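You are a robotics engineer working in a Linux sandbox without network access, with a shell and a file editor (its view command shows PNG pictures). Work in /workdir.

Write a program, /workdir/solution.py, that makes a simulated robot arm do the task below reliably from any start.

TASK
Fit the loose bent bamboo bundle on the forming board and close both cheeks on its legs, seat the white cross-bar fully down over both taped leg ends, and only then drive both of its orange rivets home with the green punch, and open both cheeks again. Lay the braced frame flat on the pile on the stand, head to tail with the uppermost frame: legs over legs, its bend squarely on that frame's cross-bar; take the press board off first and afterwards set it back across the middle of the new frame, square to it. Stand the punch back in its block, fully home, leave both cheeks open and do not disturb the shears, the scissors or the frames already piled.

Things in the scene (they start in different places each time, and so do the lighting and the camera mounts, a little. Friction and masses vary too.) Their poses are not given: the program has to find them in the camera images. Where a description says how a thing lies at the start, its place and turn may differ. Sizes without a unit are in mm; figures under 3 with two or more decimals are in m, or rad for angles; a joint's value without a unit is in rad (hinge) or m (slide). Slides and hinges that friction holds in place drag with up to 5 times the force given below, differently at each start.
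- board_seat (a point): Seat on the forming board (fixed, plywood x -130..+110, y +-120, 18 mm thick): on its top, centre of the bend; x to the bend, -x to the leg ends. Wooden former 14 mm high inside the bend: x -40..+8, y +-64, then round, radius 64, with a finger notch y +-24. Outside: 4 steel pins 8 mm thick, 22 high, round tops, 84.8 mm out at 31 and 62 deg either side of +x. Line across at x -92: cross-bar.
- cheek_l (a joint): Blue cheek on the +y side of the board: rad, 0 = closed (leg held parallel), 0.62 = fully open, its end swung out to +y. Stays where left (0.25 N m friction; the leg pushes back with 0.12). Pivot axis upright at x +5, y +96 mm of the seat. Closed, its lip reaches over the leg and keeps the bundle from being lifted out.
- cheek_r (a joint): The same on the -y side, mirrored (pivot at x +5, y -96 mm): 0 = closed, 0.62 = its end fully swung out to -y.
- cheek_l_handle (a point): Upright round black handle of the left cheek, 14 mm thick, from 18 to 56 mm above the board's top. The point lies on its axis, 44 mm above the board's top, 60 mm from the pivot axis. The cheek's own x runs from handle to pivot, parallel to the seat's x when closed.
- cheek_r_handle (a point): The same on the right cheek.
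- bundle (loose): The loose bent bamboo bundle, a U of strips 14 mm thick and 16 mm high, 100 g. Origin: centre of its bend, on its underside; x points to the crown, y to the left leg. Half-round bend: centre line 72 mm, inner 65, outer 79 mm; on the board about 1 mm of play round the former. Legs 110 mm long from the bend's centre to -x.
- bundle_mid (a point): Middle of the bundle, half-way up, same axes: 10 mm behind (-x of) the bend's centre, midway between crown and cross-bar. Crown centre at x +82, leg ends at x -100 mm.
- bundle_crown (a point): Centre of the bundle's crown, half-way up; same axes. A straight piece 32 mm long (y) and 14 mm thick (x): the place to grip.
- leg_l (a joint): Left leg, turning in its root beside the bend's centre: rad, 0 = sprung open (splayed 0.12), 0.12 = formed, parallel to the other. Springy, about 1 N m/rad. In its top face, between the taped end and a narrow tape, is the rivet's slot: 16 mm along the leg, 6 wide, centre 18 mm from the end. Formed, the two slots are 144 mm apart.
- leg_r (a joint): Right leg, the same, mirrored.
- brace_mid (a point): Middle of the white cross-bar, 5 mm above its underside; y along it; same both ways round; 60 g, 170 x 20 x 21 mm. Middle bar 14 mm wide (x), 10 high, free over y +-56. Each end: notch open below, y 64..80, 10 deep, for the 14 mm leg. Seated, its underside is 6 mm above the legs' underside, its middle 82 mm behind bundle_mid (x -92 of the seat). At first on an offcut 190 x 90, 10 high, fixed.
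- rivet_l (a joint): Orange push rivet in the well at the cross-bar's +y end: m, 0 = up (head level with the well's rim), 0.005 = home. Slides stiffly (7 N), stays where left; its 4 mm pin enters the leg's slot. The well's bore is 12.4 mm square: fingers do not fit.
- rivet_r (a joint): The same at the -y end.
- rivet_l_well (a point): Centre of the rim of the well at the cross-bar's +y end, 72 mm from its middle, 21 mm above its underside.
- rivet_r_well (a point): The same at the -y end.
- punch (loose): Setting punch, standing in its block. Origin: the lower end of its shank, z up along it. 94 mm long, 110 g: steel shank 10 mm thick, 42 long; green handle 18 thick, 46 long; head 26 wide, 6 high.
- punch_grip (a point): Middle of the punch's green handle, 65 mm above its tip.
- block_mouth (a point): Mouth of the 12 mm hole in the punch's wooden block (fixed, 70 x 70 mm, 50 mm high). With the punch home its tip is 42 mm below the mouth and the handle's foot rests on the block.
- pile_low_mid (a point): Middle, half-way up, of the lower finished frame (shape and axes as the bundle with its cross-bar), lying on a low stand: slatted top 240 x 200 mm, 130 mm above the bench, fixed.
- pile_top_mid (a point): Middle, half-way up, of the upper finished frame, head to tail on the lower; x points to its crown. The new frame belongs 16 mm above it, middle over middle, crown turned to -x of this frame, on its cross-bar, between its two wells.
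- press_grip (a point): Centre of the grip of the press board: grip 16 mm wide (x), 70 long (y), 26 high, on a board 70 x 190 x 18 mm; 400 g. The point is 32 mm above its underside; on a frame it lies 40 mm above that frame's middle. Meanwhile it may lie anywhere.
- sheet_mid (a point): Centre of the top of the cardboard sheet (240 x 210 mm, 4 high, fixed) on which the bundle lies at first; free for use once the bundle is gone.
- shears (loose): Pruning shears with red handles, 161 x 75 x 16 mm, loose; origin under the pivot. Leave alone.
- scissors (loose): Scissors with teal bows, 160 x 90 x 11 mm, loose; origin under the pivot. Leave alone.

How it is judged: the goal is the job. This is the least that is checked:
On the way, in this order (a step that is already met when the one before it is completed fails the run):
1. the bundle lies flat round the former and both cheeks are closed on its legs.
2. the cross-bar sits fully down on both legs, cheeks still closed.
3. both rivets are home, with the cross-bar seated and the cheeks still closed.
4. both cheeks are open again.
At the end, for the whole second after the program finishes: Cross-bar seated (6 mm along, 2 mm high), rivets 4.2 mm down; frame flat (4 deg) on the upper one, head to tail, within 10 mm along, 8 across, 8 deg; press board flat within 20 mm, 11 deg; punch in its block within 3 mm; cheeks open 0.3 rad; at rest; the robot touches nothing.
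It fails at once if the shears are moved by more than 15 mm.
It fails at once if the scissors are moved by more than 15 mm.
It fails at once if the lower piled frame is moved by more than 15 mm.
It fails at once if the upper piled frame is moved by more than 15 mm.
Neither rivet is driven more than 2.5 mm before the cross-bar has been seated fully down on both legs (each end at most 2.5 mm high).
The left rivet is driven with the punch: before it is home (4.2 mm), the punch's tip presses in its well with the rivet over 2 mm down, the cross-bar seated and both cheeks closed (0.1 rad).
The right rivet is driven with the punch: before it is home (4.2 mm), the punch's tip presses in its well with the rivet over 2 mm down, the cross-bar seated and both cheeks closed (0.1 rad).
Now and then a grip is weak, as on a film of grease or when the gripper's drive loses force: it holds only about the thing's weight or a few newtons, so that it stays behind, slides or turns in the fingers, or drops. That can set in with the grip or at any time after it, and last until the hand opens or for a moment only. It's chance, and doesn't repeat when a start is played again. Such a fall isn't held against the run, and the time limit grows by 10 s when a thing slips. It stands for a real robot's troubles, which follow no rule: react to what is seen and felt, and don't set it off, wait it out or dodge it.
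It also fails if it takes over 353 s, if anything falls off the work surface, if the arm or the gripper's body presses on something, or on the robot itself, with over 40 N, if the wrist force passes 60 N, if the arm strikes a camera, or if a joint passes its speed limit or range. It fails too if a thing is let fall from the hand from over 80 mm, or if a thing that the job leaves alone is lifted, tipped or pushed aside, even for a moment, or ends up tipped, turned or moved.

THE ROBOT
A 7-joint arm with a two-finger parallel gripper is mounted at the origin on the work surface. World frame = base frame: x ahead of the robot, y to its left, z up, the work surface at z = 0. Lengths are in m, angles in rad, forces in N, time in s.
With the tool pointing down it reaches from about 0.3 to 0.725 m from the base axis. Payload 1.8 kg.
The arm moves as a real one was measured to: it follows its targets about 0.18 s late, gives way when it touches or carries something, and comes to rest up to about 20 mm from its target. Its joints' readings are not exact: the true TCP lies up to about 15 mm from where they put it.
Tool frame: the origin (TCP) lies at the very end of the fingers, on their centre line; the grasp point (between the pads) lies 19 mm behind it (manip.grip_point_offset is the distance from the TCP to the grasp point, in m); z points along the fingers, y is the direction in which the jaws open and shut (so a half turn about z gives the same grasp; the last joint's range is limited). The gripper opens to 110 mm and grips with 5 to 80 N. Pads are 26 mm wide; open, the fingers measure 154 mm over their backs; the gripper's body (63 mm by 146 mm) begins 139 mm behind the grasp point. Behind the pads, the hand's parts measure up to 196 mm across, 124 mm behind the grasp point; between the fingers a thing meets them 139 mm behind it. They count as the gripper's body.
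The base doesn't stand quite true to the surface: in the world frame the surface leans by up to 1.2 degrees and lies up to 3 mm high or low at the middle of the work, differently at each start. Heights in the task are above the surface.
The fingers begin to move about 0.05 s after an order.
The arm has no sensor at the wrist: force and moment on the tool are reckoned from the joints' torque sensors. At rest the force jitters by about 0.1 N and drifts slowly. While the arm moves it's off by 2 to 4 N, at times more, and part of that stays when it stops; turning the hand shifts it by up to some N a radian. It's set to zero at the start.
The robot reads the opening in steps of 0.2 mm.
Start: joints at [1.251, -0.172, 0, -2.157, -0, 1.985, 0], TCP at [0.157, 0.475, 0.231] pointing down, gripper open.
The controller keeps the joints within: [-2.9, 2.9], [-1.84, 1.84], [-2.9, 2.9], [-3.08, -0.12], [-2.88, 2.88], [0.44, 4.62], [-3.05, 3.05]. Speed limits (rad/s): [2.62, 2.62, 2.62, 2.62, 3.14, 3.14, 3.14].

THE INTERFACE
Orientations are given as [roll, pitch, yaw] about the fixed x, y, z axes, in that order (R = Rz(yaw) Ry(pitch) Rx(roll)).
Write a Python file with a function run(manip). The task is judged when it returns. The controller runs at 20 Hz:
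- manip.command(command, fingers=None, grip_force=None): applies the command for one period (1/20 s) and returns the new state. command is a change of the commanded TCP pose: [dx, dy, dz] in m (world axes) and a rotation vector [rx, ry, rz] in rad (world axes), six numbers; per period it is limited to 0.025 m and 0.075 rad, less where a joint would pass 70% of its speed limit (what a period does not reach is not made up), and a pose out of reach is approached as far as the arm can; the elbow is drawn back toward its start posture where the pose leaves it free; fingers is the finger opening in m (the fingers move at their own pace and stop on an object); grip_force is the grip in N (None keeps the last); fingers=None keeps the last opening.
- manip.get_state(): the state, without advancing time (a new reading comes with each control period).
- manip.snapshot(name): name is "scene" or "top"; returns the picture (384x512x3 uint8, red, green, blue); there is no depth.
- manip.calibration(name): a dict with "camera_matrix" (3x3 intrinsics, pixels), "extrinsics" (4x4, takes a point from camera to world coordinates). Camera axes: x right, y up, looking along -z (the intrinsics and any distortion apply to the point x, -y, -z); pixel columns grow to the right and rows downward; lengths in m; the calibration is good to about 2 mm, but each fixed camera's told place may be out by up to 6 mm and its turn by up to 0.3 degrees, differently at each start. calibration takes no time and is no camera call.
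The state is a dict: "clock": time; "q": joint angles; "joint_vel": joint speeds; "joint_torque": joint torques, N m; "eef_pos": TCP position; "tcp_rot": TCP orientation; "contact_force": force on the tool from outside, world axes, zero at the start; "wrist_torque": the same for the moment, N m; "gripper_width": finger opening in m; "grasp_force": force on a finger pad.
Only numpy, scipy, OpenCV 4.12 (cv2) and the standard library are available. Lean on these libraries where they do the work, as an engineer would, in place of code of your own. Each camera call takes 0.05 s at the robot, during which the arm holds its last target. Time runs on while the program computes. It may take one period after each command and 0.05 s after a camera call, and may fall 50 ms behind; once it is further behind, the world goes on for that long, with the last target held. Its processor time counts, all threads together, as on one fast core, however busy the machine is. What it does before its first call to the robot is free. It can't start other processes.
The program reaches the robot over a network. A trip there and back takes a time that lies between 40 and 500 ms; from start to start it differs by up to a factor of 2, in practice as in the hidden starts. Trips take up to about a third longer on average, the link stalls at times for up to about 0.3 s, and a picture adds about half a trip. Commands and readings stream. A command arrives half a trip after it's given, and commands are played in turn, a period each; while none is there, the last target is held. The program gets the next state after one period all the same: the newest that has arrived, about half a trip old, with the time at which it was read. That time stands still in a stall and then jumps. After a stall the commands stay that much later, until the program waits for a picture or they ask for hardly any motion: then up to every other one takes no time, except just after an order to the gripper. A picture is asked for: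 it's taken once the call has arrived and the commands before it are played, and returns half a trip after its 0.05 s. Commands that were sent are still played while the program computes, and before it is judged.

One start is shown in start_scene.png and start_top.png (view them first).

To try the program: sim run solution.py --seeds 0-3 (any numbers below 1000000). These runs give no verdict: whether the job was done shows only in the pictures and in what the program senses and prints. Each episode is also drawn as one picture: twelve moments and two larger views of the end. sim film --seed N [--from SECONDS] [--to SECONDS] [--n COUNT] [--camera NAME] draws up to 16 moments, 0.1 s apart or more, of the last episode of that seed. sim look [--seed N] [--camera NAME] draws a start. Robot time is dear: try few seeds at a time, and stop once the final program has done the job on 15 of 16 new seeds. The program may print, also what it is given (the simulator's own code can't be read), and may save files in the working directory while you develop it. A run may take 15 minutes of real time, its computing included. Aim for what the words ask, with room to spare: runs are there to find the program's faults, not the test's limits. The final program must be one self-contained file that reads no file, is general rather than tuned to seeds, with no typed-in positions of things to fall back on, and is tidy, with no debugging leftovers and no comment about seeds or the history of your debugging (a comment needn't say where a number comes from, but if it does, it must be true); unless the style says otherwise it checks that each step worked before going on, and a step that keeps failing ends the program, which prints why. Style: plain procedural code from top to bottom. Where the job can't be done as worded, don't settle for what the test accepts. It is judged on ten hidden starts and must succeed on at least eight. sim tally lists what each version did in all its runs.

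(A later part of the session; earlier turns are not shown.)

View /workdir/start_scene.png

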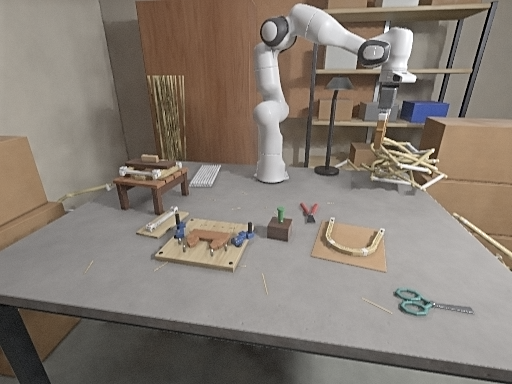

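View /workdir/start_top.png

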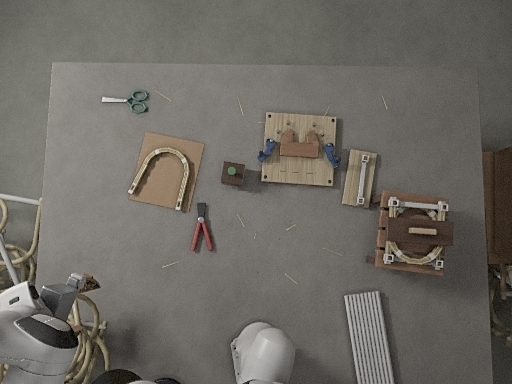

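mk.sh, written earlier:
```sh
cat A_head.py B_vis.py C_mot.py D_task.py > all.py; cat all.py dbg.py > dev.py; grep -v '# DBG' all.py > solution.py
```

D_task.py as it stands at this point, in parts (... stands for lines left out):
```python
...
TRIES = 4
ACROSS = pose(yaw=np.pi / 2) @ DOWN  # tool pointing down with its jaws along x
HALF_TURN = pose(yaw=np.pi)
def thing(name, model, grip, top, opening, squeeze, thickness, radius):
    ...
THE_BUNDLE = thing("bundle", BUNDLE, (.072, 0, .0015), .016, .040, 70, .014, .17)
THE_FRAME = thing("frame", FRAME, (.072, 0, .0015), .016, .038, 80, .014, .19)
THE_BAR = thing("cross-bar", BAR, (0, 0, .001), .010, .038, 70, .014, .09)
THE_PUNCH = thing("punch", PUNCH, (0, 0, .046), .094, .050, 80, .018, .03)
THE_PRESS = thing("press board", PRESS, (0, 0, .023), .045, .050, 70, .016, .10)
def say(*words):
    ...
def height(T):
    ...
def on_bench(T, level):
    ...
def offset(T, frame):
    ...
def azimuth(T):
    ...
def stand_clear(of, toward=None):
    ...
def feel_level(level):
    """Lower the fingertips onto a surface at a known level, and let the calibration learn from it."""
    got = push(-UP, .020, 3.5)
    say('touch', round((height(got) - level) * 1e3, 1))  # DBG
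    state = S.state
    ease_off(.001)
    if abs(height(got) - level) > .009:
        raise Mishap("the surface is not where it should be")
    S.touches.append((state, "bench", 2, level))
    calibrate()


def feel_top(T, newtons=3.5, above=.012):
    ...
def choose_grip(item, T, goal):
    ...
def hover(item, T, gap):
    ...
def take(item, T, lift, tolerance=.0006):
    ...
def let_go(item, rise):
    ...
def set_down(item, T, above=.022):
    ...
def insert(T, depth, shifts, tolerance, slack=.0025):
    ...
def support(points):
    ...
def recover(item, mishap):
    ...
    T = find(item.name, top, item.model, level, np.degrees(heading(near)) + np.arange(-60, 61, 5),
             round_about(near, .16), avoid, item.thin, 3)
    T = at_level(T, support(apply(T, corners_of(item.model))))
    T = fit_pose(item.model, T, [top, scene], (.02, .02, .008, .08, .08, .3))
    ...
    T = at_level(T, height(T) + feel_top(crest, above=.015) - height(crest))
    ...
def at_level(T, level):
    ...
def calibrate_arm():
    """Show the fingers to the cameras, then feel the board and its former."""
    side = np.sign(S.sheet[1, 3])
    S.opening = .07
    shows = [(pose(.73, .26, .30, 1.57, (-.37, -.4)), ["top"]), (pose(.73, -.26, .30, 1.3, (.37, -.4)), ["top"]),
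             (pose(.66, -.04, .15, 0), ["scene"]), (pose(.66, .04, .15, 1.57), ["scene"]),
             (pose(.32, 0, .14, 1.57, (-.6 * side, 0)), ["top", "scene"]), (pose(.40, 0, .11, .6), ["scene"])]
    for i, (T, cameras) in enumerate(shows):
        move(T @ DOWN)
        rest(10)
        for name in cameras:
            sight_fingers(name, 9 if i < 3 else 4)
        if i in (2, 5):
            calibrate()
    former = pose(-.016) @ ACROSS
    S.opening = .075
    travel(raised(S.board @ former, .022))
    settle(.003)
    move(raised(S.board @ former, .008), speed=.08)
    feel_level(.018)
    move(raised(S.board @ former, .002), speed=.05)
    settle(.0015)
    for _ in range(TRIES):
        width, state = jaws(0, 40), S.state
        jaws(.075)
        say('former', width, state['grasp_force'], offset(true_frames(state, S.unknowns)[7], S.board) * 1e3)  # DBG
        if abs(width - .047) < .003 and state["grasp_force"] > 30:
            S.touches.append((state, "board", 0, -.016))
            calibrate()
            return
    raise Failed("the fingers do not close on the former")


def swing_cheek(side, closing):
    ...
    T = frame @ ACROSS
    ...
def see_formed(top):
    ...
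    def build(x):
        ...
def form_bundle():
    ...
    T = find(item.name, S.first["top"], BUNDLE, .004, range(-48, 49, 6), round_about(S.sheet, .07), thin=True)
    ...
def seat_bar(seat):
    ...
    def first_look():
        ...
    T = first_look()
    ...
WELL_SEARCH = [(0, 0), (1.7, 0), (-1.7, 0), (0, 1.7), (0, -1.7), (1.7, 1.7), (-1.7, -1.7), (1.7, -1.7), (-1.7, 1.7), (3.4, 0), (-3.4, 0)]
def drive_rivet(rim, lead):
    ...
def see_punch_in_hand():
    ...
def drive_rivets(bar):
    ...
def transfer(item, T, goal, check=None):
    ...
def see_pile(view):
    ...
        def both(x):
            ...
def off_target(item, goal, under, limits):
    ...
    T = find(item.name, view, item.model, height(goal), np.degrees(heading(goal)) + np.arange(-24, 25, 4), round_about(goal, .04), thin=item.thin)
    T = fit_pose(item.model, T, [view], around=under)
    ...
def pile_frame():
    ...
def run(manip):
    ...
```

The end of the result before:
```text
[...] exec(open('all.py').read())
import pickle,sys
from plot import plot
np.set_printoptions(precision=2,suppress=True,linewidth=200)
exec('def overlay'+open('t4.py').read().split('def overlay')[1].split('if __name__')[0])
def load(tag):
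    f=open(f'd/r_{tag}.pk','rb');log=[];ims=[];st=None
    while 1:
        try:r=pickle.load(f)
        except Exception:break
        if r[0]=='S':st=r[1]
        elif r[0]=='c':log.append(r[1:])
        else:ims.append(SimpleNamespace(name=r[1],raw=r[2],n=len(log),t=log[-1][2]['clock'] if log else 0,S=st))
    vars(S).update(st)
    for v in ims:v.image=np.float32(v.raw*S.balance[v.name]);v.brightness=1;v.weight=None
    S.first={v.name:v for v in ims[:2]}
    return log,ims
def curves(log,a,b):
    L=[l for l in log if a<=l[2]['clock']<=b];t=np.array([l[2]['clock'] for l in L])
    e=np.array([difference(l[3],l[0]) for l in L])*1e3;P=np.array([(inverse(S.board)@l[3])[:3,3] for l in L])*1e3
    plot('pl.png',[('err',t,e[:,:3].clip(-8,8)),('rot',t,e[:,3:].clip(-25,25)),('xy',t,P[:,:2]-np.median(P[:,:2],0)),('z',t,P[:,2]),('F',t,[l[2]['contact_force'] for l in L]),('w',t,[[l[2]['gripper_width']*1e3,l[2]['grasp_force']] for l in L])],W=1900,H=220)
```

```bash
cd /workdir && python3 - <<'E'
s=open('D_task.py').read()
s=s.replace("""            calibrate()
            return
    raise Failed("the fingers do not close on the former")""","""            calibrate()
            move(raised(S.board @ former, .035), speed=.2)
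            return
    raise Failed("the fingers do not close on the former")""")
open('D_task.py','w').write(s)
E
sh mk.sh; time sim run dev.py --seeds 1-2
```

```text
seed 1: stopped at 353.01 s: out of time (353.01 s, 5.99 s of it while the program computed)
  peaks (forces smoothed over 0.04 s; joint_speed as a share of its limit): {'wrist_N': 34.74, 'joint_speed': 0.49}
  printed:
    log 34993
    punch [0.72] forming board [0.9] pile [0.58] sheet [0.93] offcut [0.79]    settle 0.7 [ 2.4 -0.7  1.8 -3.1 -3.9 -1.1]
       push 1.0 s sensed 3.7 bent 1.8 lateral [-0.   0.3  3.7]
     23.5 s: touch 4.0
       settle 0.2 [-0.8  1.2  0.7 -2.6  2.6  1.8]
     26.1 s: former 0.045645 39.985286593437195 [ -13.52    0.34    1.93 2216.07 2220.33    8.72]
     26.8 s: cal [  2.9  11.7  -2.7   5.5  15.5 -11.8  -0.   -0.   -0.2   0.4  -2.    3.   -1.4   0.3  -3.2  -0.8  -5.2  -8.3   2.2   0.3  -1.5   1.4   0.4] [5.6 1.6 2.5 1.7 1.4 1.2 2.  1.6 3.3 1.6 1.2] [0.9 0.4]
    bundle [0.86]    settle 0.4 [  3.3  -0.7  -1.2   7.4  -6.9 -14.8]
       push 0.6 s sensed 0.5 bent 2.2 lateral [-0.1 -0.4  0.5]
     33.2 s: touch 9.6
     34.0 s: bundle: the surface is not where it should be
    bundle [0.86 0.86 0.86]  38.2 s: refound [ 0.4  -0.41  0.  ] [-0.    0.    2.51  5.87 26.14 -0.08]
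       settle 0.5 [-0.8  0.5 -2.8  4.   5.9 -0.5]
       push 1.4 s sensed 4.0 bent 2.0 lateral [-1.8 -0.2  4. ]
     45.9 s: refelt 0.005521502489701245
       settle 0.6 [  3.3  -0.7   0.9  -3.6 -10.5  -0.3]
       settle 3.5 [-0.2  0.2  0.   0.  -0.   0.6]
     54.1 s: grasp bundle 11.5 68.05298355873674 [-0.06 -0.21 -0.08  0.59  0.15  0.47]
       settle 0.7 [ 2.4 -2.1  1.5 -3.  -2.7 -3.1]
       settle 1.0 [-0.5 -0.6  0.7  2.2  0.9  6.9]
       push 2.2 s sensed 5.1 bent 3.1 lateral [-3.5 -0.7  5.1]
     61.6 s: insert (0, 0) [-1.58  1.55 -1.16]
       settle 0.4 [ -3.4  -0.3  -2.4 -10.8   1.4   4.7]
       push 3.1 s sensed 29.2 bent 27.9 lateral [ 5.4 28.8  0.5]
     74.8 s: cheek 1 -2.8
       settle 0.4 [ 3.1 -0.3 -5.8 -4.1  0.5  9.2]
       push 3.2 s sensed 29.2 bent 30.4 lateral [  1.4 -29.4  -1.3]
     84.0 s: cheek -1 0.8
     86.1 s: formed [ 2.63  0.1  14.21 -6.9  -2.95] 0.7 [ 0.    0.   -1.07 -3.27 17.43 -0.  ]
     86.1 s: bundle formed, cheeks closed
    cross-bar [0.67 0.61 0.44]    settle 0.3 [  0.1  -1.6  -1.   -3.6   4.7 -17.5]
       push 0.8 s sensed 1.8 bent 1.0 lateral [1.7 1.4 1.8]
     91.5 s: touch 2.3
       settle 2.2 [-0.2 -0.1 -0.   1.  -0.4  1.3]
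     96.1 s: grasp cross-bar 10.4 69.99986261129379 [-0.03 -0.12 -0.05 -1.29  0.53  1.36]
       settle 4.0 [-0.3  0.   0.1  0.4  0.2  0.1]
       push 1.4 s sensed 5.4 bent 4.5 lateral [-2.2 -0.2  5.4]
    105.7 s: insert (0, 0) [-1.27 -0.31  3.71]
       settle 4.5 [ 0.1  1.1  0.1  1.  -0.2  1. ]
       push 1.4 s sensed 5.3 bent 5.7 lateral [-2.5  0.   5.3]
    112.8 s: insert (0, 1.4) [-0.11  0.28  3.8 ]
       settle 4.5 [ 0.1 -0.6  0.1 -0.6 -0.2  0.1]
       push 1.5 s sensed 5.4 bent 4.8 lateral [-1.9 -0.7  5.4]
    120.1 s: insert (0, -1.4) [-0.65 -1.19  3.78]
       settle 4.0 [-0.2 -0.4 -1.  -0.5  0.9  0.2]
       push 1.0 s sensed 5.2 bent 6.6 lateral [-1.8 -0.4  5.2]
    126.3 s: insert (0, 2.8) [ 0.51  2.96 13.76]
       settle 3.4 [-0.2 -0.1  0.2 -0.   0.2 -0.8]
       push 1.1 s sensed 5.3 bent 6.3 lateral [-1.6  0.6  5.3]
    132.1 s: insert (0, -2.8) [ 0.69 -2.88 11.53]
       settle 4.5 [-0.3  3.7 -0.7  3.1  0.9  0.6]
       push 1.2 s sensed 5.1 bent 7.1 lateral [-1.4 -1.7  5.1]
    139.0 s: insert (0, 4.2) [ 0.68  0.46 11.61]
       settle 4.5 [ 0.2 -1.9  0.4 -2.4 -1.7  0.5]
       push 1.7 s sensed 5.0 bent 5.0 lateral [-1.5  0.5  5. ]
    146.7 s: insert (0, -4.2) [-0.32 -2.37  3.76]
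    147.5 s: cross-bar: it does not go in
       settle 3.0 [-0.8  0.8  0.7  0.5 -0.6  1.6]
       push 2.6 s sensed 4.4 bent 4.6 lateral [-0.5 -0.5  4.4]
    157.4 s: set down cross-bar [  -4.37   -0.17    0.1  3140.08   -1.82   -9.28]
    cross-bar [0.64 0.56 0.4 ] 162.9 s: refound [ 0.6  -0.28  0.01] [ -0.     0.     5.46  31.2  -90.02   1.41]
       settle 0.5 [-1.   0.2 -2.9 -0.1  6.6  1.8]
       push 1.5 s sensed 3.7 bent 2.6 lateral [-1.1  0.7  3.7]
    170.7 s: refelt 0.00833563865491669
       settle 0.7 [ 2.9  0.3 -0.  -0.3 -8.8  1.6]
       settle 4.5 [-2.   0.5 -0.6  1.4  4.2  0.5]
    180.0 s: grasp cross-bar 10.7 70.00034168754254 [ 1.46 -0.63 -0.21  0.46  3.03  0.51]
       settle 4.5 [ 0.4 -0.5  0.1 -0.2 -0.3 -0.3]
       push 1.6 s sensed 5.1 bent 4.9 lateral [0.8 0.1 5.1]
    190.2 s: insert (0, 0) [-0.39  0.94  3.88]
       settle 2.0 [ 0.4  0.3 -0.7  0.9 -0.3  2. ]
       push 1.5 s sensed 5.2 bent 5.5 lateral [-2.7 -1.8  5.2]
    195.0 s: insert (0, 1.4) [-1.07  1.28  3.7 ]
       settle 1.9 [-0.  -0.1 -0.7 -0.1  0.   0.9]
       push 1.3 s sensed 5.1 bent 6.0 lateral [-0.5 -0.7  5.1]
    199.4 s: insert (0, -1.4) [-0.32 -1.3   8.13]
       settle 3.4 [ 0.3  0.2 -0.   0.4  0.   0.7]
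       push 1.7 s sensed 5.3 bent 6.2 lateral [-1.2 -1.8  5.3]
    205.8 s: insert (0, 2.8) [-1.27  2.62  3.83]
       settle 4.5 [-0.4 -0.9 -0.5 -1.   0.9  0.3]
       push 1.2 s sensed 5.3 bent 6.5 lateral [-0.5  0.4  5.3]
    212.9 s: insert (0, -2.8) [-0.69 -1.91  8.65]
       settle 4.5 [-0.1  0.9  0.1  0.8 -0.1 -0.1]
       push 1.9 s sensed 5.3 bent 8.2 lateral [-0.3 -2.3  5.3]
    220.7 s: insert (0, 4.2) [-0.19  2.87  3.45]
       settle 4.5 [-0.4 -2.2 -0.6 -2.   0.7 -0.5]
       push 1.1 s sensed 5.5 bent 5.4 lateral [ 1.2 -1.   5.5]
    227.6 s: insert (0, -4.2) [-0.39 -2.28 10.14]
    228.5 s: cross-bar: it does not go in
       settle 3.0 [-1.   0.6  0.7  0.6 -0.2  0.9]
       push 2.9 s sensed 4.5 bent 4.9 lateral [-2.1 -0.5  4.5]
    238.7 s: set down cross-bar [  -3.46   -0.36    0.11 3051.39   -3.22   45.13]
    cross-bar [0.63 0.48 0.42] 244.2 s: refound [ 0.6  -0.28  0.01] [   0.     -0.     11.28   23.4  -107.18    1.26]
       settle 0.5 [-0.1  0.2 -3.  -0.4  4.3  2.1]
       push 2.0 s sensed 3.7 bent 2.8 lateral [-1.9  1.1  3.7]
    252.5 s: refelt 0.008054919731525789
       settle 0.7 [  3.3  -0.1   0.2  -1.5 -10.9   3.1]
       settle 4.5 [-1.1  0.9 -1.1  2.1  2.4 -0.1]
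    261.8 s: grasp cross-bar 10.7 70.00454418170023 [ 1.14 -0.32 -0.59 -0.49  2.74 -0.36]
       settle 4.5 [ 0.3 -0.7 -0.3 -0.7  0.7  1.1]
       push 1.6 s sensed 5.2 bent 5.1 lateral [-3.2  0.2  5.2]
    272.0 s: insert (0, 0) [-1.62  0.77  3.22]
       settle 4.5 [-0.1 -0.   0.7  0.2 -0.5 -0.5]
       push 1.6 s sensed 5.3 bent 4.8 lateral [-1.   0.   5.3]
    279.3 s: insert (0, 1.4) [-1.31  1.58  3.3 ]
       settle 2.8 [-0.2 -0.3 -0.6 -0.2  1.5  0.4]
       push 1.2 s sensed 5.4 bent 6.0 lateral [-1.1 -0.3  5.4]
    284.6 s: insert (0, -1.4) [-0.97 -1.12  8.61]
       settle 3.2 [ 0.2  0.1  0.   0.3 -0.1  1. ]
       push 1.6 s sensed 5.7 bent 6.3 lateral [-1.4  0.4  5.7]
    290.8 s: insert (0, 2.8) [-1.21  2.35  3.18]
       settle 4.5 [-0.4 -0.6 -0.4 -0.8  0.5  0.2]
       push 1.4 s sensed 5.4 bent 7.1 lateral [-2.4  1.1  5.4]
    298.0 s: insert (0, -2.8) [-1.12 -2.06  8.46]
       settle 4.5 [-0.2  1.2  0.1  1.1  0.1 -0. ]
       push 1.6 s sensed 5.2 bent 6.0 lateral [0.6 0.7 5.2]
    305.4 s: insert (0, 4.2) [-0.37  2.9   3.95]
       settle 4.5 [ 0.1 -1.9 -0.4 -2.1 -0.6 -0.6]
       push 1.4 s sensed 5.0 bent 7.9 lateral [-1.5  2.6  5. ]
    312.7 s: insert (0, -4.2) [-0.64 -2.31  8.84]
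    313.6 s: cross-bar: it does not go in
       settle 1.2 [-0.4  0.3 -2.1  1.8  5.9 -3.5]
       push 3.0 s sensed 4.2 bent 4.7 lateral [-1.3 -0.7  4.2]
    322.2 s: set down cross-bar [  -1.64   -0.74    0.02 3033.16   -5.86   30.96]
    cross-bar [0.59 0.46 0.48] 327.6 s: refound [ 0.6  -0.27  0.02] [   0.     -0.     13.86   54.4  -140.09    3.82]
       settle 0.9 [-1.7  0.4  1.1  2.8  9.   1.7]
       push 1.8 s sensed 3.7 bent 2.9 lateral [-3.2  0.4  3.7]
    336.1 s: refelt 0.008535721862057352
       settle 0.8 [ 3.1 -0.1 -2.8 -1.7 -9.5 -0.3]
       settle 4.5 [-0.4  0.4 -1.5  1.1  1.6  0.3]
    345.6 s: grasp cross-bar 10.7 69.877096834025 [ 0.95 -1.42 -0.7   0.24  3.5  -1.46]
seed 2: stopped at 353.01 s: out of time (353.01 s, 8.0 s of it while the program computed)
  peaks (forces smoothed over 0.04 s; joint_speed as a share of its limit): {'wrist_N': 41.22, 'joint_speed': 0.46}
  printed:
    log 33552
    punch [0.83] forming board [0.89] pile [0.72] sheet [0.86] offcut [0.79]    settle 0.8 [ 2.1  1.3  0.6  6.5 -4.5  2.3]
       push 1.2 s sensed 4.0 bent 2.7 lateral [ 0.  -0.9  4. ]
     24.7 s: touch 1.5
       settle 0.1 [ 0.1 -0.9  0.9 -4.  -0.7  3.1]
     27.2 s: former 0.045645 39.950825572013855 [  -15.01     0.3      2.13 -2218.9  -2223.6     -0.09]
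     27.8 s: cal [-1.   2.3  3.7 -0.9  7.3 -5.3 -1.9  0.5 -0.8  1.3 -6.9  0.6 -0.  -1.  -0.4 -5.1 -0.5  0.4  1.7  1.5  6.1 -0.4  1. ] [1.8 1.3 2.1 3.3 1.3 1.8 2.4 1.9 2.9 1.6 4. ] [0.6 0.2]
    bundle [0.82]    settle 0.6 [-1.7  2.   0.7  7.4 -5.  -4.9]
       push 0.2 s sensed 0.7 bent 8.9 lateral [-1.   0.1  0.7]
     32.1 s: touch 27.3
     33.0 s: bundle: the surface is not where it should be
    bundle [ 0.81  0.81 -0.24]  37.2 s: refound [0.39 0.35 0.01] [ 0.   -0.    4.   20.35 -2.76  0.03]
       settle 0.4 [ 0.   1.1 -2.2  1.3  2.4  3.2]
       push 1.6 s sensed 3.9 bent 3.4 lateral [-1.2 -1.4  3.9]
     45.3 s: refelt 0.007018815216460561
       settle 0.5 [ 2.8  1.5  0.8  3.9 -8.  -0.1]
       settle 0.8 [-0.3 -0.3  0.5 -0.9  1.3 -0.3]
     50.7 s: grasp bundle 11.5 70.81942521035671 [ 1.62  0.27  0.89 -1.92  2.05 -1.71]
       settle 0.6 [  2.6   0.4   4.5   1.  -14.2   4.8]
       settle 3.2 [-0.4  0.3  0.  -0.  -0.3  0. ]
       push 1.2 s sensed 5.3 bent 5.2 lateral [ 0.4 -0.8  5.3]
     59.6 s: insert (0, 0) [-1.62 -0.35 18.7 ]
       settle 1.3 [-0.4 -0.1 -1.2  0.8 -1.5  0.5]
       push 1.2 s sensed 5.2 bent 5.2 lateral [0.1 0.7 5.2]
     63.4 s: insert (0, 2) [-1.49  1.64 19.33]
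       settle 1.7 [-0.3  0.7 -0.6  0.8 -0.8  0.5]
       push 1.5 s sensed 5.8 bent 3.5 lateral [-1.6 -0.1  5.8]
     67.9 s: insert (0, -2) [-2.97 -2.94 13.33]
       settle 2.9 [-0.1 -0.5 -0.1 -1.5  0.4  1.7]
       push 1.2 s sensed 5.2 bent 4.7 lateral [-1.1 -0.2  5.2]
     73.2 s: insert (2, 0) [ 0.9   0.35 20.18]
       settle 1.4 [ 0.1  0.3 -1.1  0.8 -0.3  0.8]
       push 1.7 s sensed 5.5 bent 5.9 lateral [0.  0.1 5.5]
     77.5 s: insert (-1.5, 0) [-5.92 -1.54 13.16]
       settle 2.9 [-0.3 -0.7  0.1 -1.6  0.3  2.3]
       push 1.1 s sensed 5.1 bent 4.5 lateral [-0.9 -1.4  5.1]
     82.8 s: insert (1, 4) [-0.12  4.08 20.43]
       settle 2.6 [ 0.   0.5  0.1  0.8 -0.3 -2.9]
       push 1.4 s sensed 6.1 bent 3.3 lateral [-0.1  1.9  6.1]
     88.1 s: insert (1, -4) [-1.44 -3.81 13.29]
     88.9 s: bundle: it does not go in
       settle 0.8 [ 0.7 -0.4 -1.7  3.5  0.  -5.1]
       push 3.1 s sensed 4.1 bent 4.7 lateral [-1.1 -2.1  4.1]
     96.7 s: set down bundle [  -1.41    1.72   -0.03 3138.69   -0.23    0.03]
    bundle [ 0.82 -0.4  -0.4 ] 101.8 s: refound [0.39 0.35 0.01] [ 0.    0.    4.72 11.24  8.04 -0.05]
       settle 0.5 [-0.8 -1.4 -1.7 -4.8  4.7  1.5]
       push 1.4 s sensed 3.6 bent 2.1 lateral [-0.9 -1.2  3.6]
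    109.5 s: refelt 0.007085848784113818
       settle 0.6 [ 2.7  1.6  1.3  3.8 -8.8 -0.3]
       settle 0.8 [-0.1 -0.5  0.7 -1.5  2.  -0.9]
    114.9 s: grasp bundle 11.5 68.65256176168259 [ 1.42  0.9   1.24 -2.3   2.37 -0.62]
       settle 0.7 [  2.6  -0.1   4.7   0.9 -13.7   4.1]
       settle 3.2 [-0.4  0.1 -0.2  0.4  0.3  0.1]
       push 1.6 s sensed 5.1 bent 7.9 lateral [-1.6 -1.9  5.1]
    124.3 s: insert (0, 0) [-1.78 -0.21 17.52]
       settle 1.4 [-0.5  0.1 -1.4  1.4 -0.9  0.3]
       push 1.2 s sensed 5.2 bent 3.2 lateral [ 0.1 -0.4  5.2]
    128.1 s: insert (0, 2) [-1.72  1.65 19.17]
       settle 2.1 [ 0.1  0.5 -0.3  0.3 -0.3 -0.8]
       push 1.5 s sensed 5.0 bent 5.3 lateral [-2.7  0.8  5. ]
    132.9 s: insert (0, -2) [-3.03 -2.72 12.91]
       settle 3.2 [-0.1 -0.5 -0.  -1.4  0.3  2.3]
       push 1.2 s sensed 5.0 bent 5.8 lateral [-0.2  0.3  5. ]
    138.6 s: insert (2, 0) [ 0.64  0.25 19.44]
       settle 1.4 [ 0.2  0.2 -1.2  0.8 -1.1  0.7]
       push 1.6 s sensed 5.4 bent 6.0 lateral [ 0.4 -1.   5.4]
    142.9 s: insert (-1.5, 0) [-6.15 -1.29 12.86]
       settle 2.9 [-0.3 -0.7  0.1 -1.5  0.4  2.6]
       push 1.2 s sensed 5.3 bent 5.8 lateral [-2.7 -0.5  5.3]
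    148.4 s: insert (1, 4) [ 0.08  4.23 19.96]
       settle 2.4 [ 0.   0.4  0.   0.7 -0.1 -3.3]
       push 1.5 s sensed 5.8 bent 3.1 lateral [ 1.  -1.   5.8]
    153.6 s: insert (1, -4) [-2.27 -3.81 13.42]
    154.4 s: bundle: it does not go in
       settle 0.8 [ 0.7 -0.5 -2.4  3.1  0.2 -4.4]
       push 3.1 s sensed 4.5 bent 4.7 lateral [-2.1 -1.1  4.4]
    162.3 s: set down bundle [  -1.1     1.51   -0.05 3138.13   -0.65    1.44]
    bundle [0.83 0.33 0.83] 167.3 s: refound [0.39 0.34 0.01] [ 0.   -0.    3.62 19.33 -4.1   0.04]
       settle 0.4 [ 0.2 -0.2 -2.7 -2.4  3.1  1.5]
       push 1.4 s sensed 4.2 bent 2.1 lateral [-1.6 -1.7  4.2]
    174.9 s: refelt 0.007024104441014558
       settle 0.5 [ 2.3  1.   0.6  2.8 -7.8 -0.2]
       settle 0.8 [-0.2 -0.3  0.2 -0.8  0.9 -0.7]
    180.3 s: grasp bundle 11.5 68.35429058410227 [ 0.53  0.5   0.8  -0.05 -0.   -0.37]
       settle 0.6 [  2.9   0.    4.2   0.3 -14.4   3.4]
       settle 3.1 [-0.4  0.4  0.   0.3  0.2  0.3]
       push 1.2 s sensed 5.5 bent 4.6 lateral [-3.2 -2.3  5.5]
    189.1 s: insert (0, 0) [-1.56 -0.33 18.89]
       settle 1.2 [-0.4  0.2 -0.8  1.  -1.4  0.5]
       push 1.2 s sensed 5.3 bent 6.6 lateral [-0.3 -0.5  5.3]
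    192.8 s: insert (0, 2) [-1.47  1.54 18.91]
       settle 1.4 [-0.4  0.6 -0.7  1.  -0.4  1.6]
       push 1.1 s sensed 5.4 bent 2.7 lateral [-0.2  0.9  5.4]
    196.6 s: insert (0, -2) [-1.76 -2.4  18.34]
       settle 2.8 [-0.1 -0.7 -0.  -1.4  0.2  1.4]
       push 1.2 s sensed 5.3 bent 5.9 lateral [-1.7 -1.7  5.3]
    201.7 s: insert (2, 0) [ 1.28  0.1  20.16]
       settle 1.3 [-0.1  0.2 -1.   0.5 -1.5  1.2]
       push 1.7 s sensed 6.0 bent 5.9 lateral [ 1.2 -2.   6. ]
    205.9 s: insert (-1.5, 0) [-5.58 -1.98 13.54]
       settle 2.9 [-0.3 -0.5 -0.1 -1.5 -0.   2.7]
       push 1.2 s sensed 5.6 bent 6.7 lateral [-1.2 -0.4  5.6]
    211.4 s: insert (1, 4) [ 0.11  4.31 20.3 ]
       settle 0.7 [-0.1  0.6 -0.7  2.  -2.1  4.9]
       push 2.1 s sensed 5.1 bent 3.3 lateral [ 0.2 -0.   5.1]
    215.7 s: insert (1, -4) [-1.42 -5.33  0.16]
       settle 0.5 [ -2.5   0.5  -5.9   1.5  -4.1 -10.6]
       push 3.0 s sensed 29.9 bent 30.3 lateral [ 3. 30. -1.]
    226.4 s: cheek 1 -2.1
       settle 0.4 [ 3.3 -2.1 -2.3 -2.7  0.8 11.5]
       push 3.3 s sensed 29.1 bent 30.8 lateral [  2.3 -29.3  -1.3]
    235.7 s: cheek -1 2.0
    238.0 s: formed [ 1.35  0.09 33.88  0.34 -8.59] 0.71 [ 0.    0.   -1.19  5.55 -6.7  -0.  ]
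    238.0 s: bundle formed, cheeks closed
    cross-bar [0.78 0.55 0.26]    settle 0.2 [-2.4 -1.  -0.9 -9.5  5.2 -7.8]
       push 0.9 s sensed 0.5 bent 0.9 lateral [0.7 0.4 0.5]
    243.5 s: touch 1.1
       settle 3.4 [ 0.   0.3 -0.   1.6 -0.8  0.7]
    249.2 s: grasp cross-bar 10.6 69.99986171722412 [-0.44  0.67  0.13 -1.26 -1.25  1.99]
       settle 2.6 [-0.5  0.2  0.5 -0.2 -1.5  0.1]
       push 1.0 s sensed 5.4 bent 4.5 lateral [ 0.3 -0.6  5.4]
    257.4 s: insert (0, 0) [ 0.38 -0.03 11.07]
       settle 1.1 [ 0.4 -0.3 -0.6 -0.8 -2.7 -0.5]
       push 1.0 s sensed 5.6 bent 5.3 lateral [-1.5 -0.9  5.6]
    260.6 s: insert (0, 1.4) [-0.17  1.37 11.11]
       settle 2.6 [-0.   0.3 -0.1  0.2 -0.1 -0.6]
       push 0.9 s sensed 5.5 bent 3.5 lateral [-0.7 -0.8  5.5]
    265.4 s: insert (0, -1.4) [ 0.08 -1.3  11.07]
       settle 1.7 [ 0.4 -0.  -0.1  0.6 -0.7  2.2]
       push 1.2 s sensed 5.2 bent 6.3 lateral [-2.1 -0.5  5.1]
    269.5 s: insert (0, 2.8) [ 0.19  2.56 11.08]
       settle 3.4 [ 0.1  0.4  0.   0.3 -0.1  0. ]
       push 1.9 s sensed 5.4 bent 3.0 lateral [-3.1 -0.5  5.4]
    276.0 s: insert (0, -2.8) [-1.37 -3.47  1.  ]
       push 1.2 s sensed 10.2 bent 13.1 lateral [-1.6  2.  10.2]
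       settle 0.4 [-0.7 -1.4 -1.2 -4.3 -5.8  0.2]
       push 1.4 s sensed 8.4 bent 8.4 lateral [-1.2  2.8  8.4]
    286.2 s: bar -0.4 seen [-1.61  0.48 -0.16  0.61 -0.16 -6.55] felt [-0.47 -3.25  0.91 -1.5  -1.95  0.21]
    286.2 s: cross-bar seated
    286.2 s: punch [-0.21 -0.08  0.   -0.   -0.    0.  ]
       settle 0.7 [ 2.3  2.6 -2.   7.6  5.2 -9.3]
       settle 3.5 [-0.  -0.1 -0.1 -0.5 -0.2 -0.1]
    295.4 s: grasp punch 18.1 79.99768797515571 [-0.06  0.04 -0.32 -0.53  0.16 -0.62]
       settle 2.1 [-0.1 -0.1  0.   0.  -0.2 -0.3]
       push 0.9 s sensed 3.9 bent 1.0 lateral [-0.1  0.4  3.9]
       push 1.2 s sensed 14.5 bent 16.6 lateral [ 0.2  1.5 14.5]
       push 1.6 s sensed 25.0 bent 39.0 lateral [-1.2 -1.6 25. ]
    305.7 s: rivet [0. 0.] [-0.39 -0.01 -0.73] [ 1.43 -4.6  -3.37] [-0.54 -1.58 38.37]
       settle 1.2 [-0.2  0.2 -0.2 -2.2 -0.7  0.1]
       push 1.5 s sensed 2.7 bent 3.4 lateral [-2.   0.2  2.7]
       push 1.6 s sensed 15.6 bent 21.1 lateral [ 1.3 -0.7 15.6]
       push 1.5 s sensed 23.5 bent 41.3 lateral [-2.  -2.2 23.5]
    313.5 s: rivet [1.7 0. ] [ 2.34 -0.79 -1.25] [ 3.72 -2.03 -3.53] [-2.77 -2.81 39.8 ]
       settle 1.2 [ 0.2  0.2 -0.5 -1.4 -0.4  3. ]
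       push 1.1 s sensed 2.7 bent 1.8 lateral [ 0.2 -0.7  2.7]
       push 1.2 s sensed 15.6 bent 15.9 lateral [-0.6 -1.8 15.6]
       push 1.8 s sensed 25.2 bent 39.2 lateral [-0.3  0.8 25.2]
    321.0 s: rivet [-1.7  0. ] [-2.2  -1.15 -1.1 ] [-0.72 -1.09 -3.73] [-0.89 -1.16 39.37]
       settle 3.5 [-0.   0.2 -0.   0.3  0.1  0.1]
       push 1.0 s sensed 3.0 bent 1.3 lateral [-1.   0.4  3. ]
       push 1.7 s sensed 15.1 bent 20.5 lateral [ 2.1 -1.4 15.1]
       push 1.7 s sensed 24.8 bent 41.2 lateral [-3.1 -1.8 24.8]
    331.0 s: rivet [0.  1.7] [-0.25  1.53 -1.07] [ 1.16 -0.69 -6.49] [-2.16 -1.89 40.81]
       settle 2.4 [-0.2 -0.1  0.3 -0.6 -0.   0.3]
       push 1.2 s sensed 2.7 bent 1.8 lateral [-1.3  0.2  2.7]
       push 1.5 s sensed 15.5 bent 20.7 lateral [ 0.   0.6 15.5]
       push 1.4 s sensed 23.9 bent 40.2 lateral [-1.5 -0.5 23.9]
    342.6 s: rivet [0.  1.7] [ 0.55  1.68 -2.11] [ 1.26 -3.21 -3.28] [-2.29  0.15 38.9 ]
       settle 0.9 [ 0.2  0.1 -0.3 -3.5 -0.4  1.1]
       push 1.7 s sensed 2.7 bent 3.9 lateral [-2.8 -1.3  2.7]
       push 1.4 s sensed 15.7 bent 20.4 lateral [ 0.6 -1.5 15.7]
       push 1.5 s sensed 24.4 bent 41.0 lateral [-0.9 -0.6 24.4]
    350.3 s: rivet [1.7 1.7] [ 1.55  0.78 -2.27] [ 2.73 -0.41 -3.18] [-2.96 -2.28 39.22]
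seed 1 drawn, picture: /workdir/pics/film_31_1.png
seed 2 drawn, picture: /workdir/pics/film_31_2.png
2 run

real	10m59.686s
user	0m0.038s
sys	0m0.026s
```

View /workdir/pics/film_31_2.png

```bash
cd /workdir && export OMP_NUM_THREADS=1 OPENBLAS_NUM_THREADS=1; cat > u1.py <<'E'
exec(open('lg.py').read())
for tag in (33552,34993):
    log,ims=load(tag)
    print([(i,v.name,round(v.t,1)) for i,v in enumerate(ims)])
    for n,(K,E) in S.told.items():print(n,E[:3,3],E[:3,2],K[0,0])
    print(S.board[:3,3],heading(S.board),S.sheet[:3,3],heading(S.sheet),S.offcut[:3,3],heading(S.offcut),S.pile[:3,3],S.block[:3,3])
    print(S.unknowns[:23]*1e3)
    if tag==33552: cv2.imwrite('m0.png',cv2.resize(np.hstack([ims[0].raw,ims[1].raw])[...,::-1],None,fx=1.8,fy=1.8,interpolation=cv2.INTER_CUBIC))
E
python3 u1.py; sed -n 1,40p t4.py
```

View /workdir/m0.png

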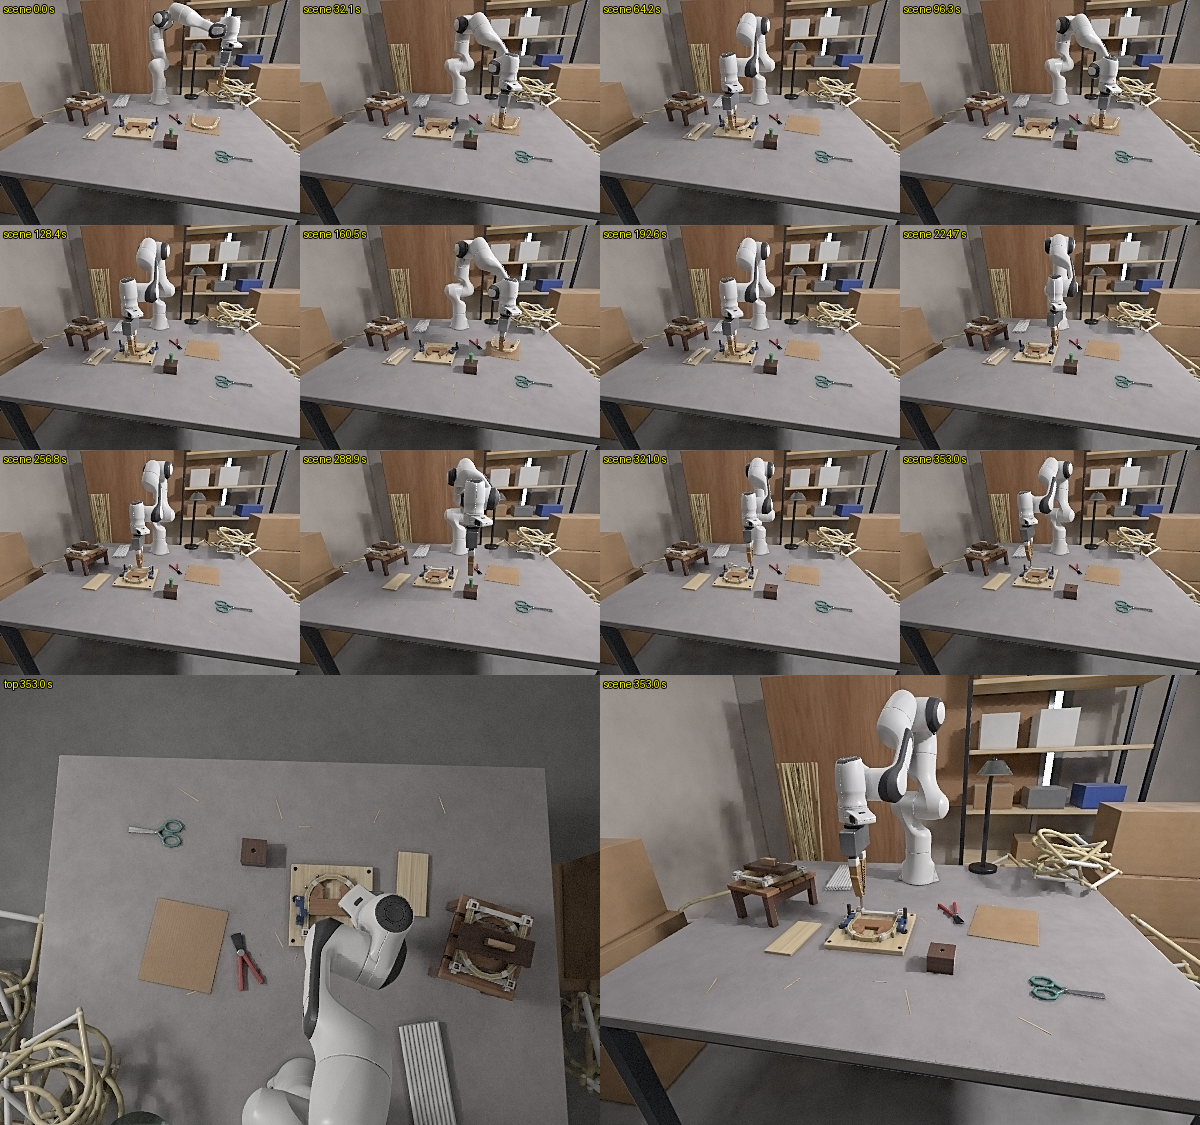

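```text
[(0, 'scene', 0), (1, 'top', 0), (2, 'top', 6.7), (3, 'top', 9.4), (4, 'scene', 12.1), (5, 'scene', 14.9), (6, 'top', 17.5), (7, 'scene', 17.8), (8, 'scene', 20.0), (9, 'top', 37.2), (10, 'scene', 37.2), (11, 'top', 101.8), (12, 'scene', 101.8), (13, 'top', 167.3), (14, 'scene', 167.3), (15, 'top', 238.0), (16, 'scene', 238.0), (17, 'top', 286.2), (18, 'scene', 298.9), (19, 'scene', 335.3)]
scene [1.35 0.17 0.51] [-0.9  -0.17 -0.41] 272.5749731288887
top [0.34 0.03 1.29] [ 0.14 -0.01 -0.99] 380.6734918170521
[ 0.51 -0.08  0.02] -0.01358037362006468 [0.39 0.34 0.  ] -0.1689023849213541 [ 0.58 -0.32  0.01] 1.4983839860129813 [ 0.39 -0.48  0.15] [0.65 0.15 0.05]
[-2.86  4.15  5.16  1.05  7.82 -7.59 -3.5   0.63 -1.13  1.12 -6.29  0.89  0.18 -0.56 -0.89 -5.64 -0.25  0.74  1.56  1.35  6.75 -0.59  0.87]
[(0, 'scene', 0), (1, 'top', 0), (2, 'top', 5.4), (3, 'top', 8.1), (4, 'scene', 10.8), (5, 'scene', 13.9), (6, 'top', 16.5), (7, 'scene', 16.8), (8, 'scene', 19.2), (9, 'top', 38.2), (10, 'scene', 38.2), (11, 'top', 86.1), (12, 'scene', 86.1), (13, 'top', 162.9), (14, 'scene', 162.9), (15, 'top', 244.2), (16, 'scene', 244.2), (17, 'top', 327.6), (18, 'scene', 327.6)]
scene [1.35 0.15 0.47] [-0.92 -0.12 -0.37] 272.5749731288887
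top [0.35 0.03 1.29] [ 0.13 -0.   -0.99] 380.6734918170521
[ 0.59 -0.07  0.02] -0.04448213505523221 [ 0.39 -0.39  0.  ] -0.20218928967989025 [ 0.59 -0.28  0.01] 1.3112526552493362 [0.33 0.28 0.15] [0.64 0.2  0.05]
[  2.94   8.63  -2.79   6.17  15.26 -12.09   0.47   0.28  -0.02  -0.54  -3.23   4.14  -1.61   0.08  -2.64  -1.06  -5.76  -8.21   2.12   0.35  -4.74  -0.48   0.94]
import sys,pickle,time
exec(open('A_head.py').read()+open('B_vis.py').read())
cv2.setNumThreads(1);np.set_printoptions(precision=1,suppress=True,linewidth=190)
def overlay(view,model,k=4):
    cam=S.cameras[view.name];low,(w,h),area=window(cam,model,6)
    a=cv2.resize(view.image[area],None,fx=k,fy=k,interpolation=cv2.INTER_CUBIC).clip(0,255).astype(np.uint8)
    lab=draw(model,lambda p:(project(cam,p)-low+.5)*k-.5,a.shape[:2])
    a[(cv2.morphologyEx(lab,cv2.MORPH_GRADIENT,np.ones((2,2)))>0)&(np.indices(lab.shape).sum(0)%4==0)]=255,0,0
    return a
def sheet(ims,name,W=1950):
    o=np.zeros((4000,W,3),np.uint8);x=y=hh=0
    for a in ims:
        if x+a.shape[1]>W:x=0;y+=hh;hh=0
        o[y:y+a.shape[0],x:x+a.shape[1]]=a;x+=a.shape[1]+2;hh=max(hh,a.shape[0]+2)
    cv2.imwrite(name,o[:y+hh,:,::-1])
if __name__=='__main__':
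  ims=[];LUM=float(sys.argv[3]);keep={}
  for s in range(int(sys.argv[1]),int(sys.argv[2])):
    im,c=pickle.load(open(f'd/s{s}.pk','rb'));S.manip=SimpleNamespace(calibration=lambda n:c[n],snapshot=lambda n:im[n][0])
    t=time.process_time();survey();print('\n',s,round(time.process_time()-t,1),S.unknowns[7:22]*1e3,'cost',round(S.dbg.cost,1),norm(S.dbg.fun[:6*len(S.sightings)].reshape(-1,6),axis=1))
    top=S.first['top'];st=S.start
    st['pile']=find_pile(top,st['press']@pose(z=-.016))
    st['bundle']=find('bundle',top,BUNDLE,.004,.02,range(-48,49,6),area=round_about(st['sheet'][:3,3],.07))
    st['bar']=find('bar',top,BAR,.01,.025,np.degrees(heading(st['offcut']))+np.arange(-24,25,6),area=round_about(st['offcut'][:3,3],.035));print()
    M={k:v[0] for k,v in LANDMARKS.items()};M.update(pile=PILE,bundle=BUNDLE,bar=BAR)
    ims+=[overlay(S.first[n],placed(S.start[k],M[k]),3) for n in('top','scene') for k in M]
    keep[s]=(S.cameras,S.first,st)
  pickle.dump(keep,open(f'd/keep{sys.argv[1]}.pk','wb'))
  sheet(ims,f'm{int(sys.argv[1])//4}.png')
```

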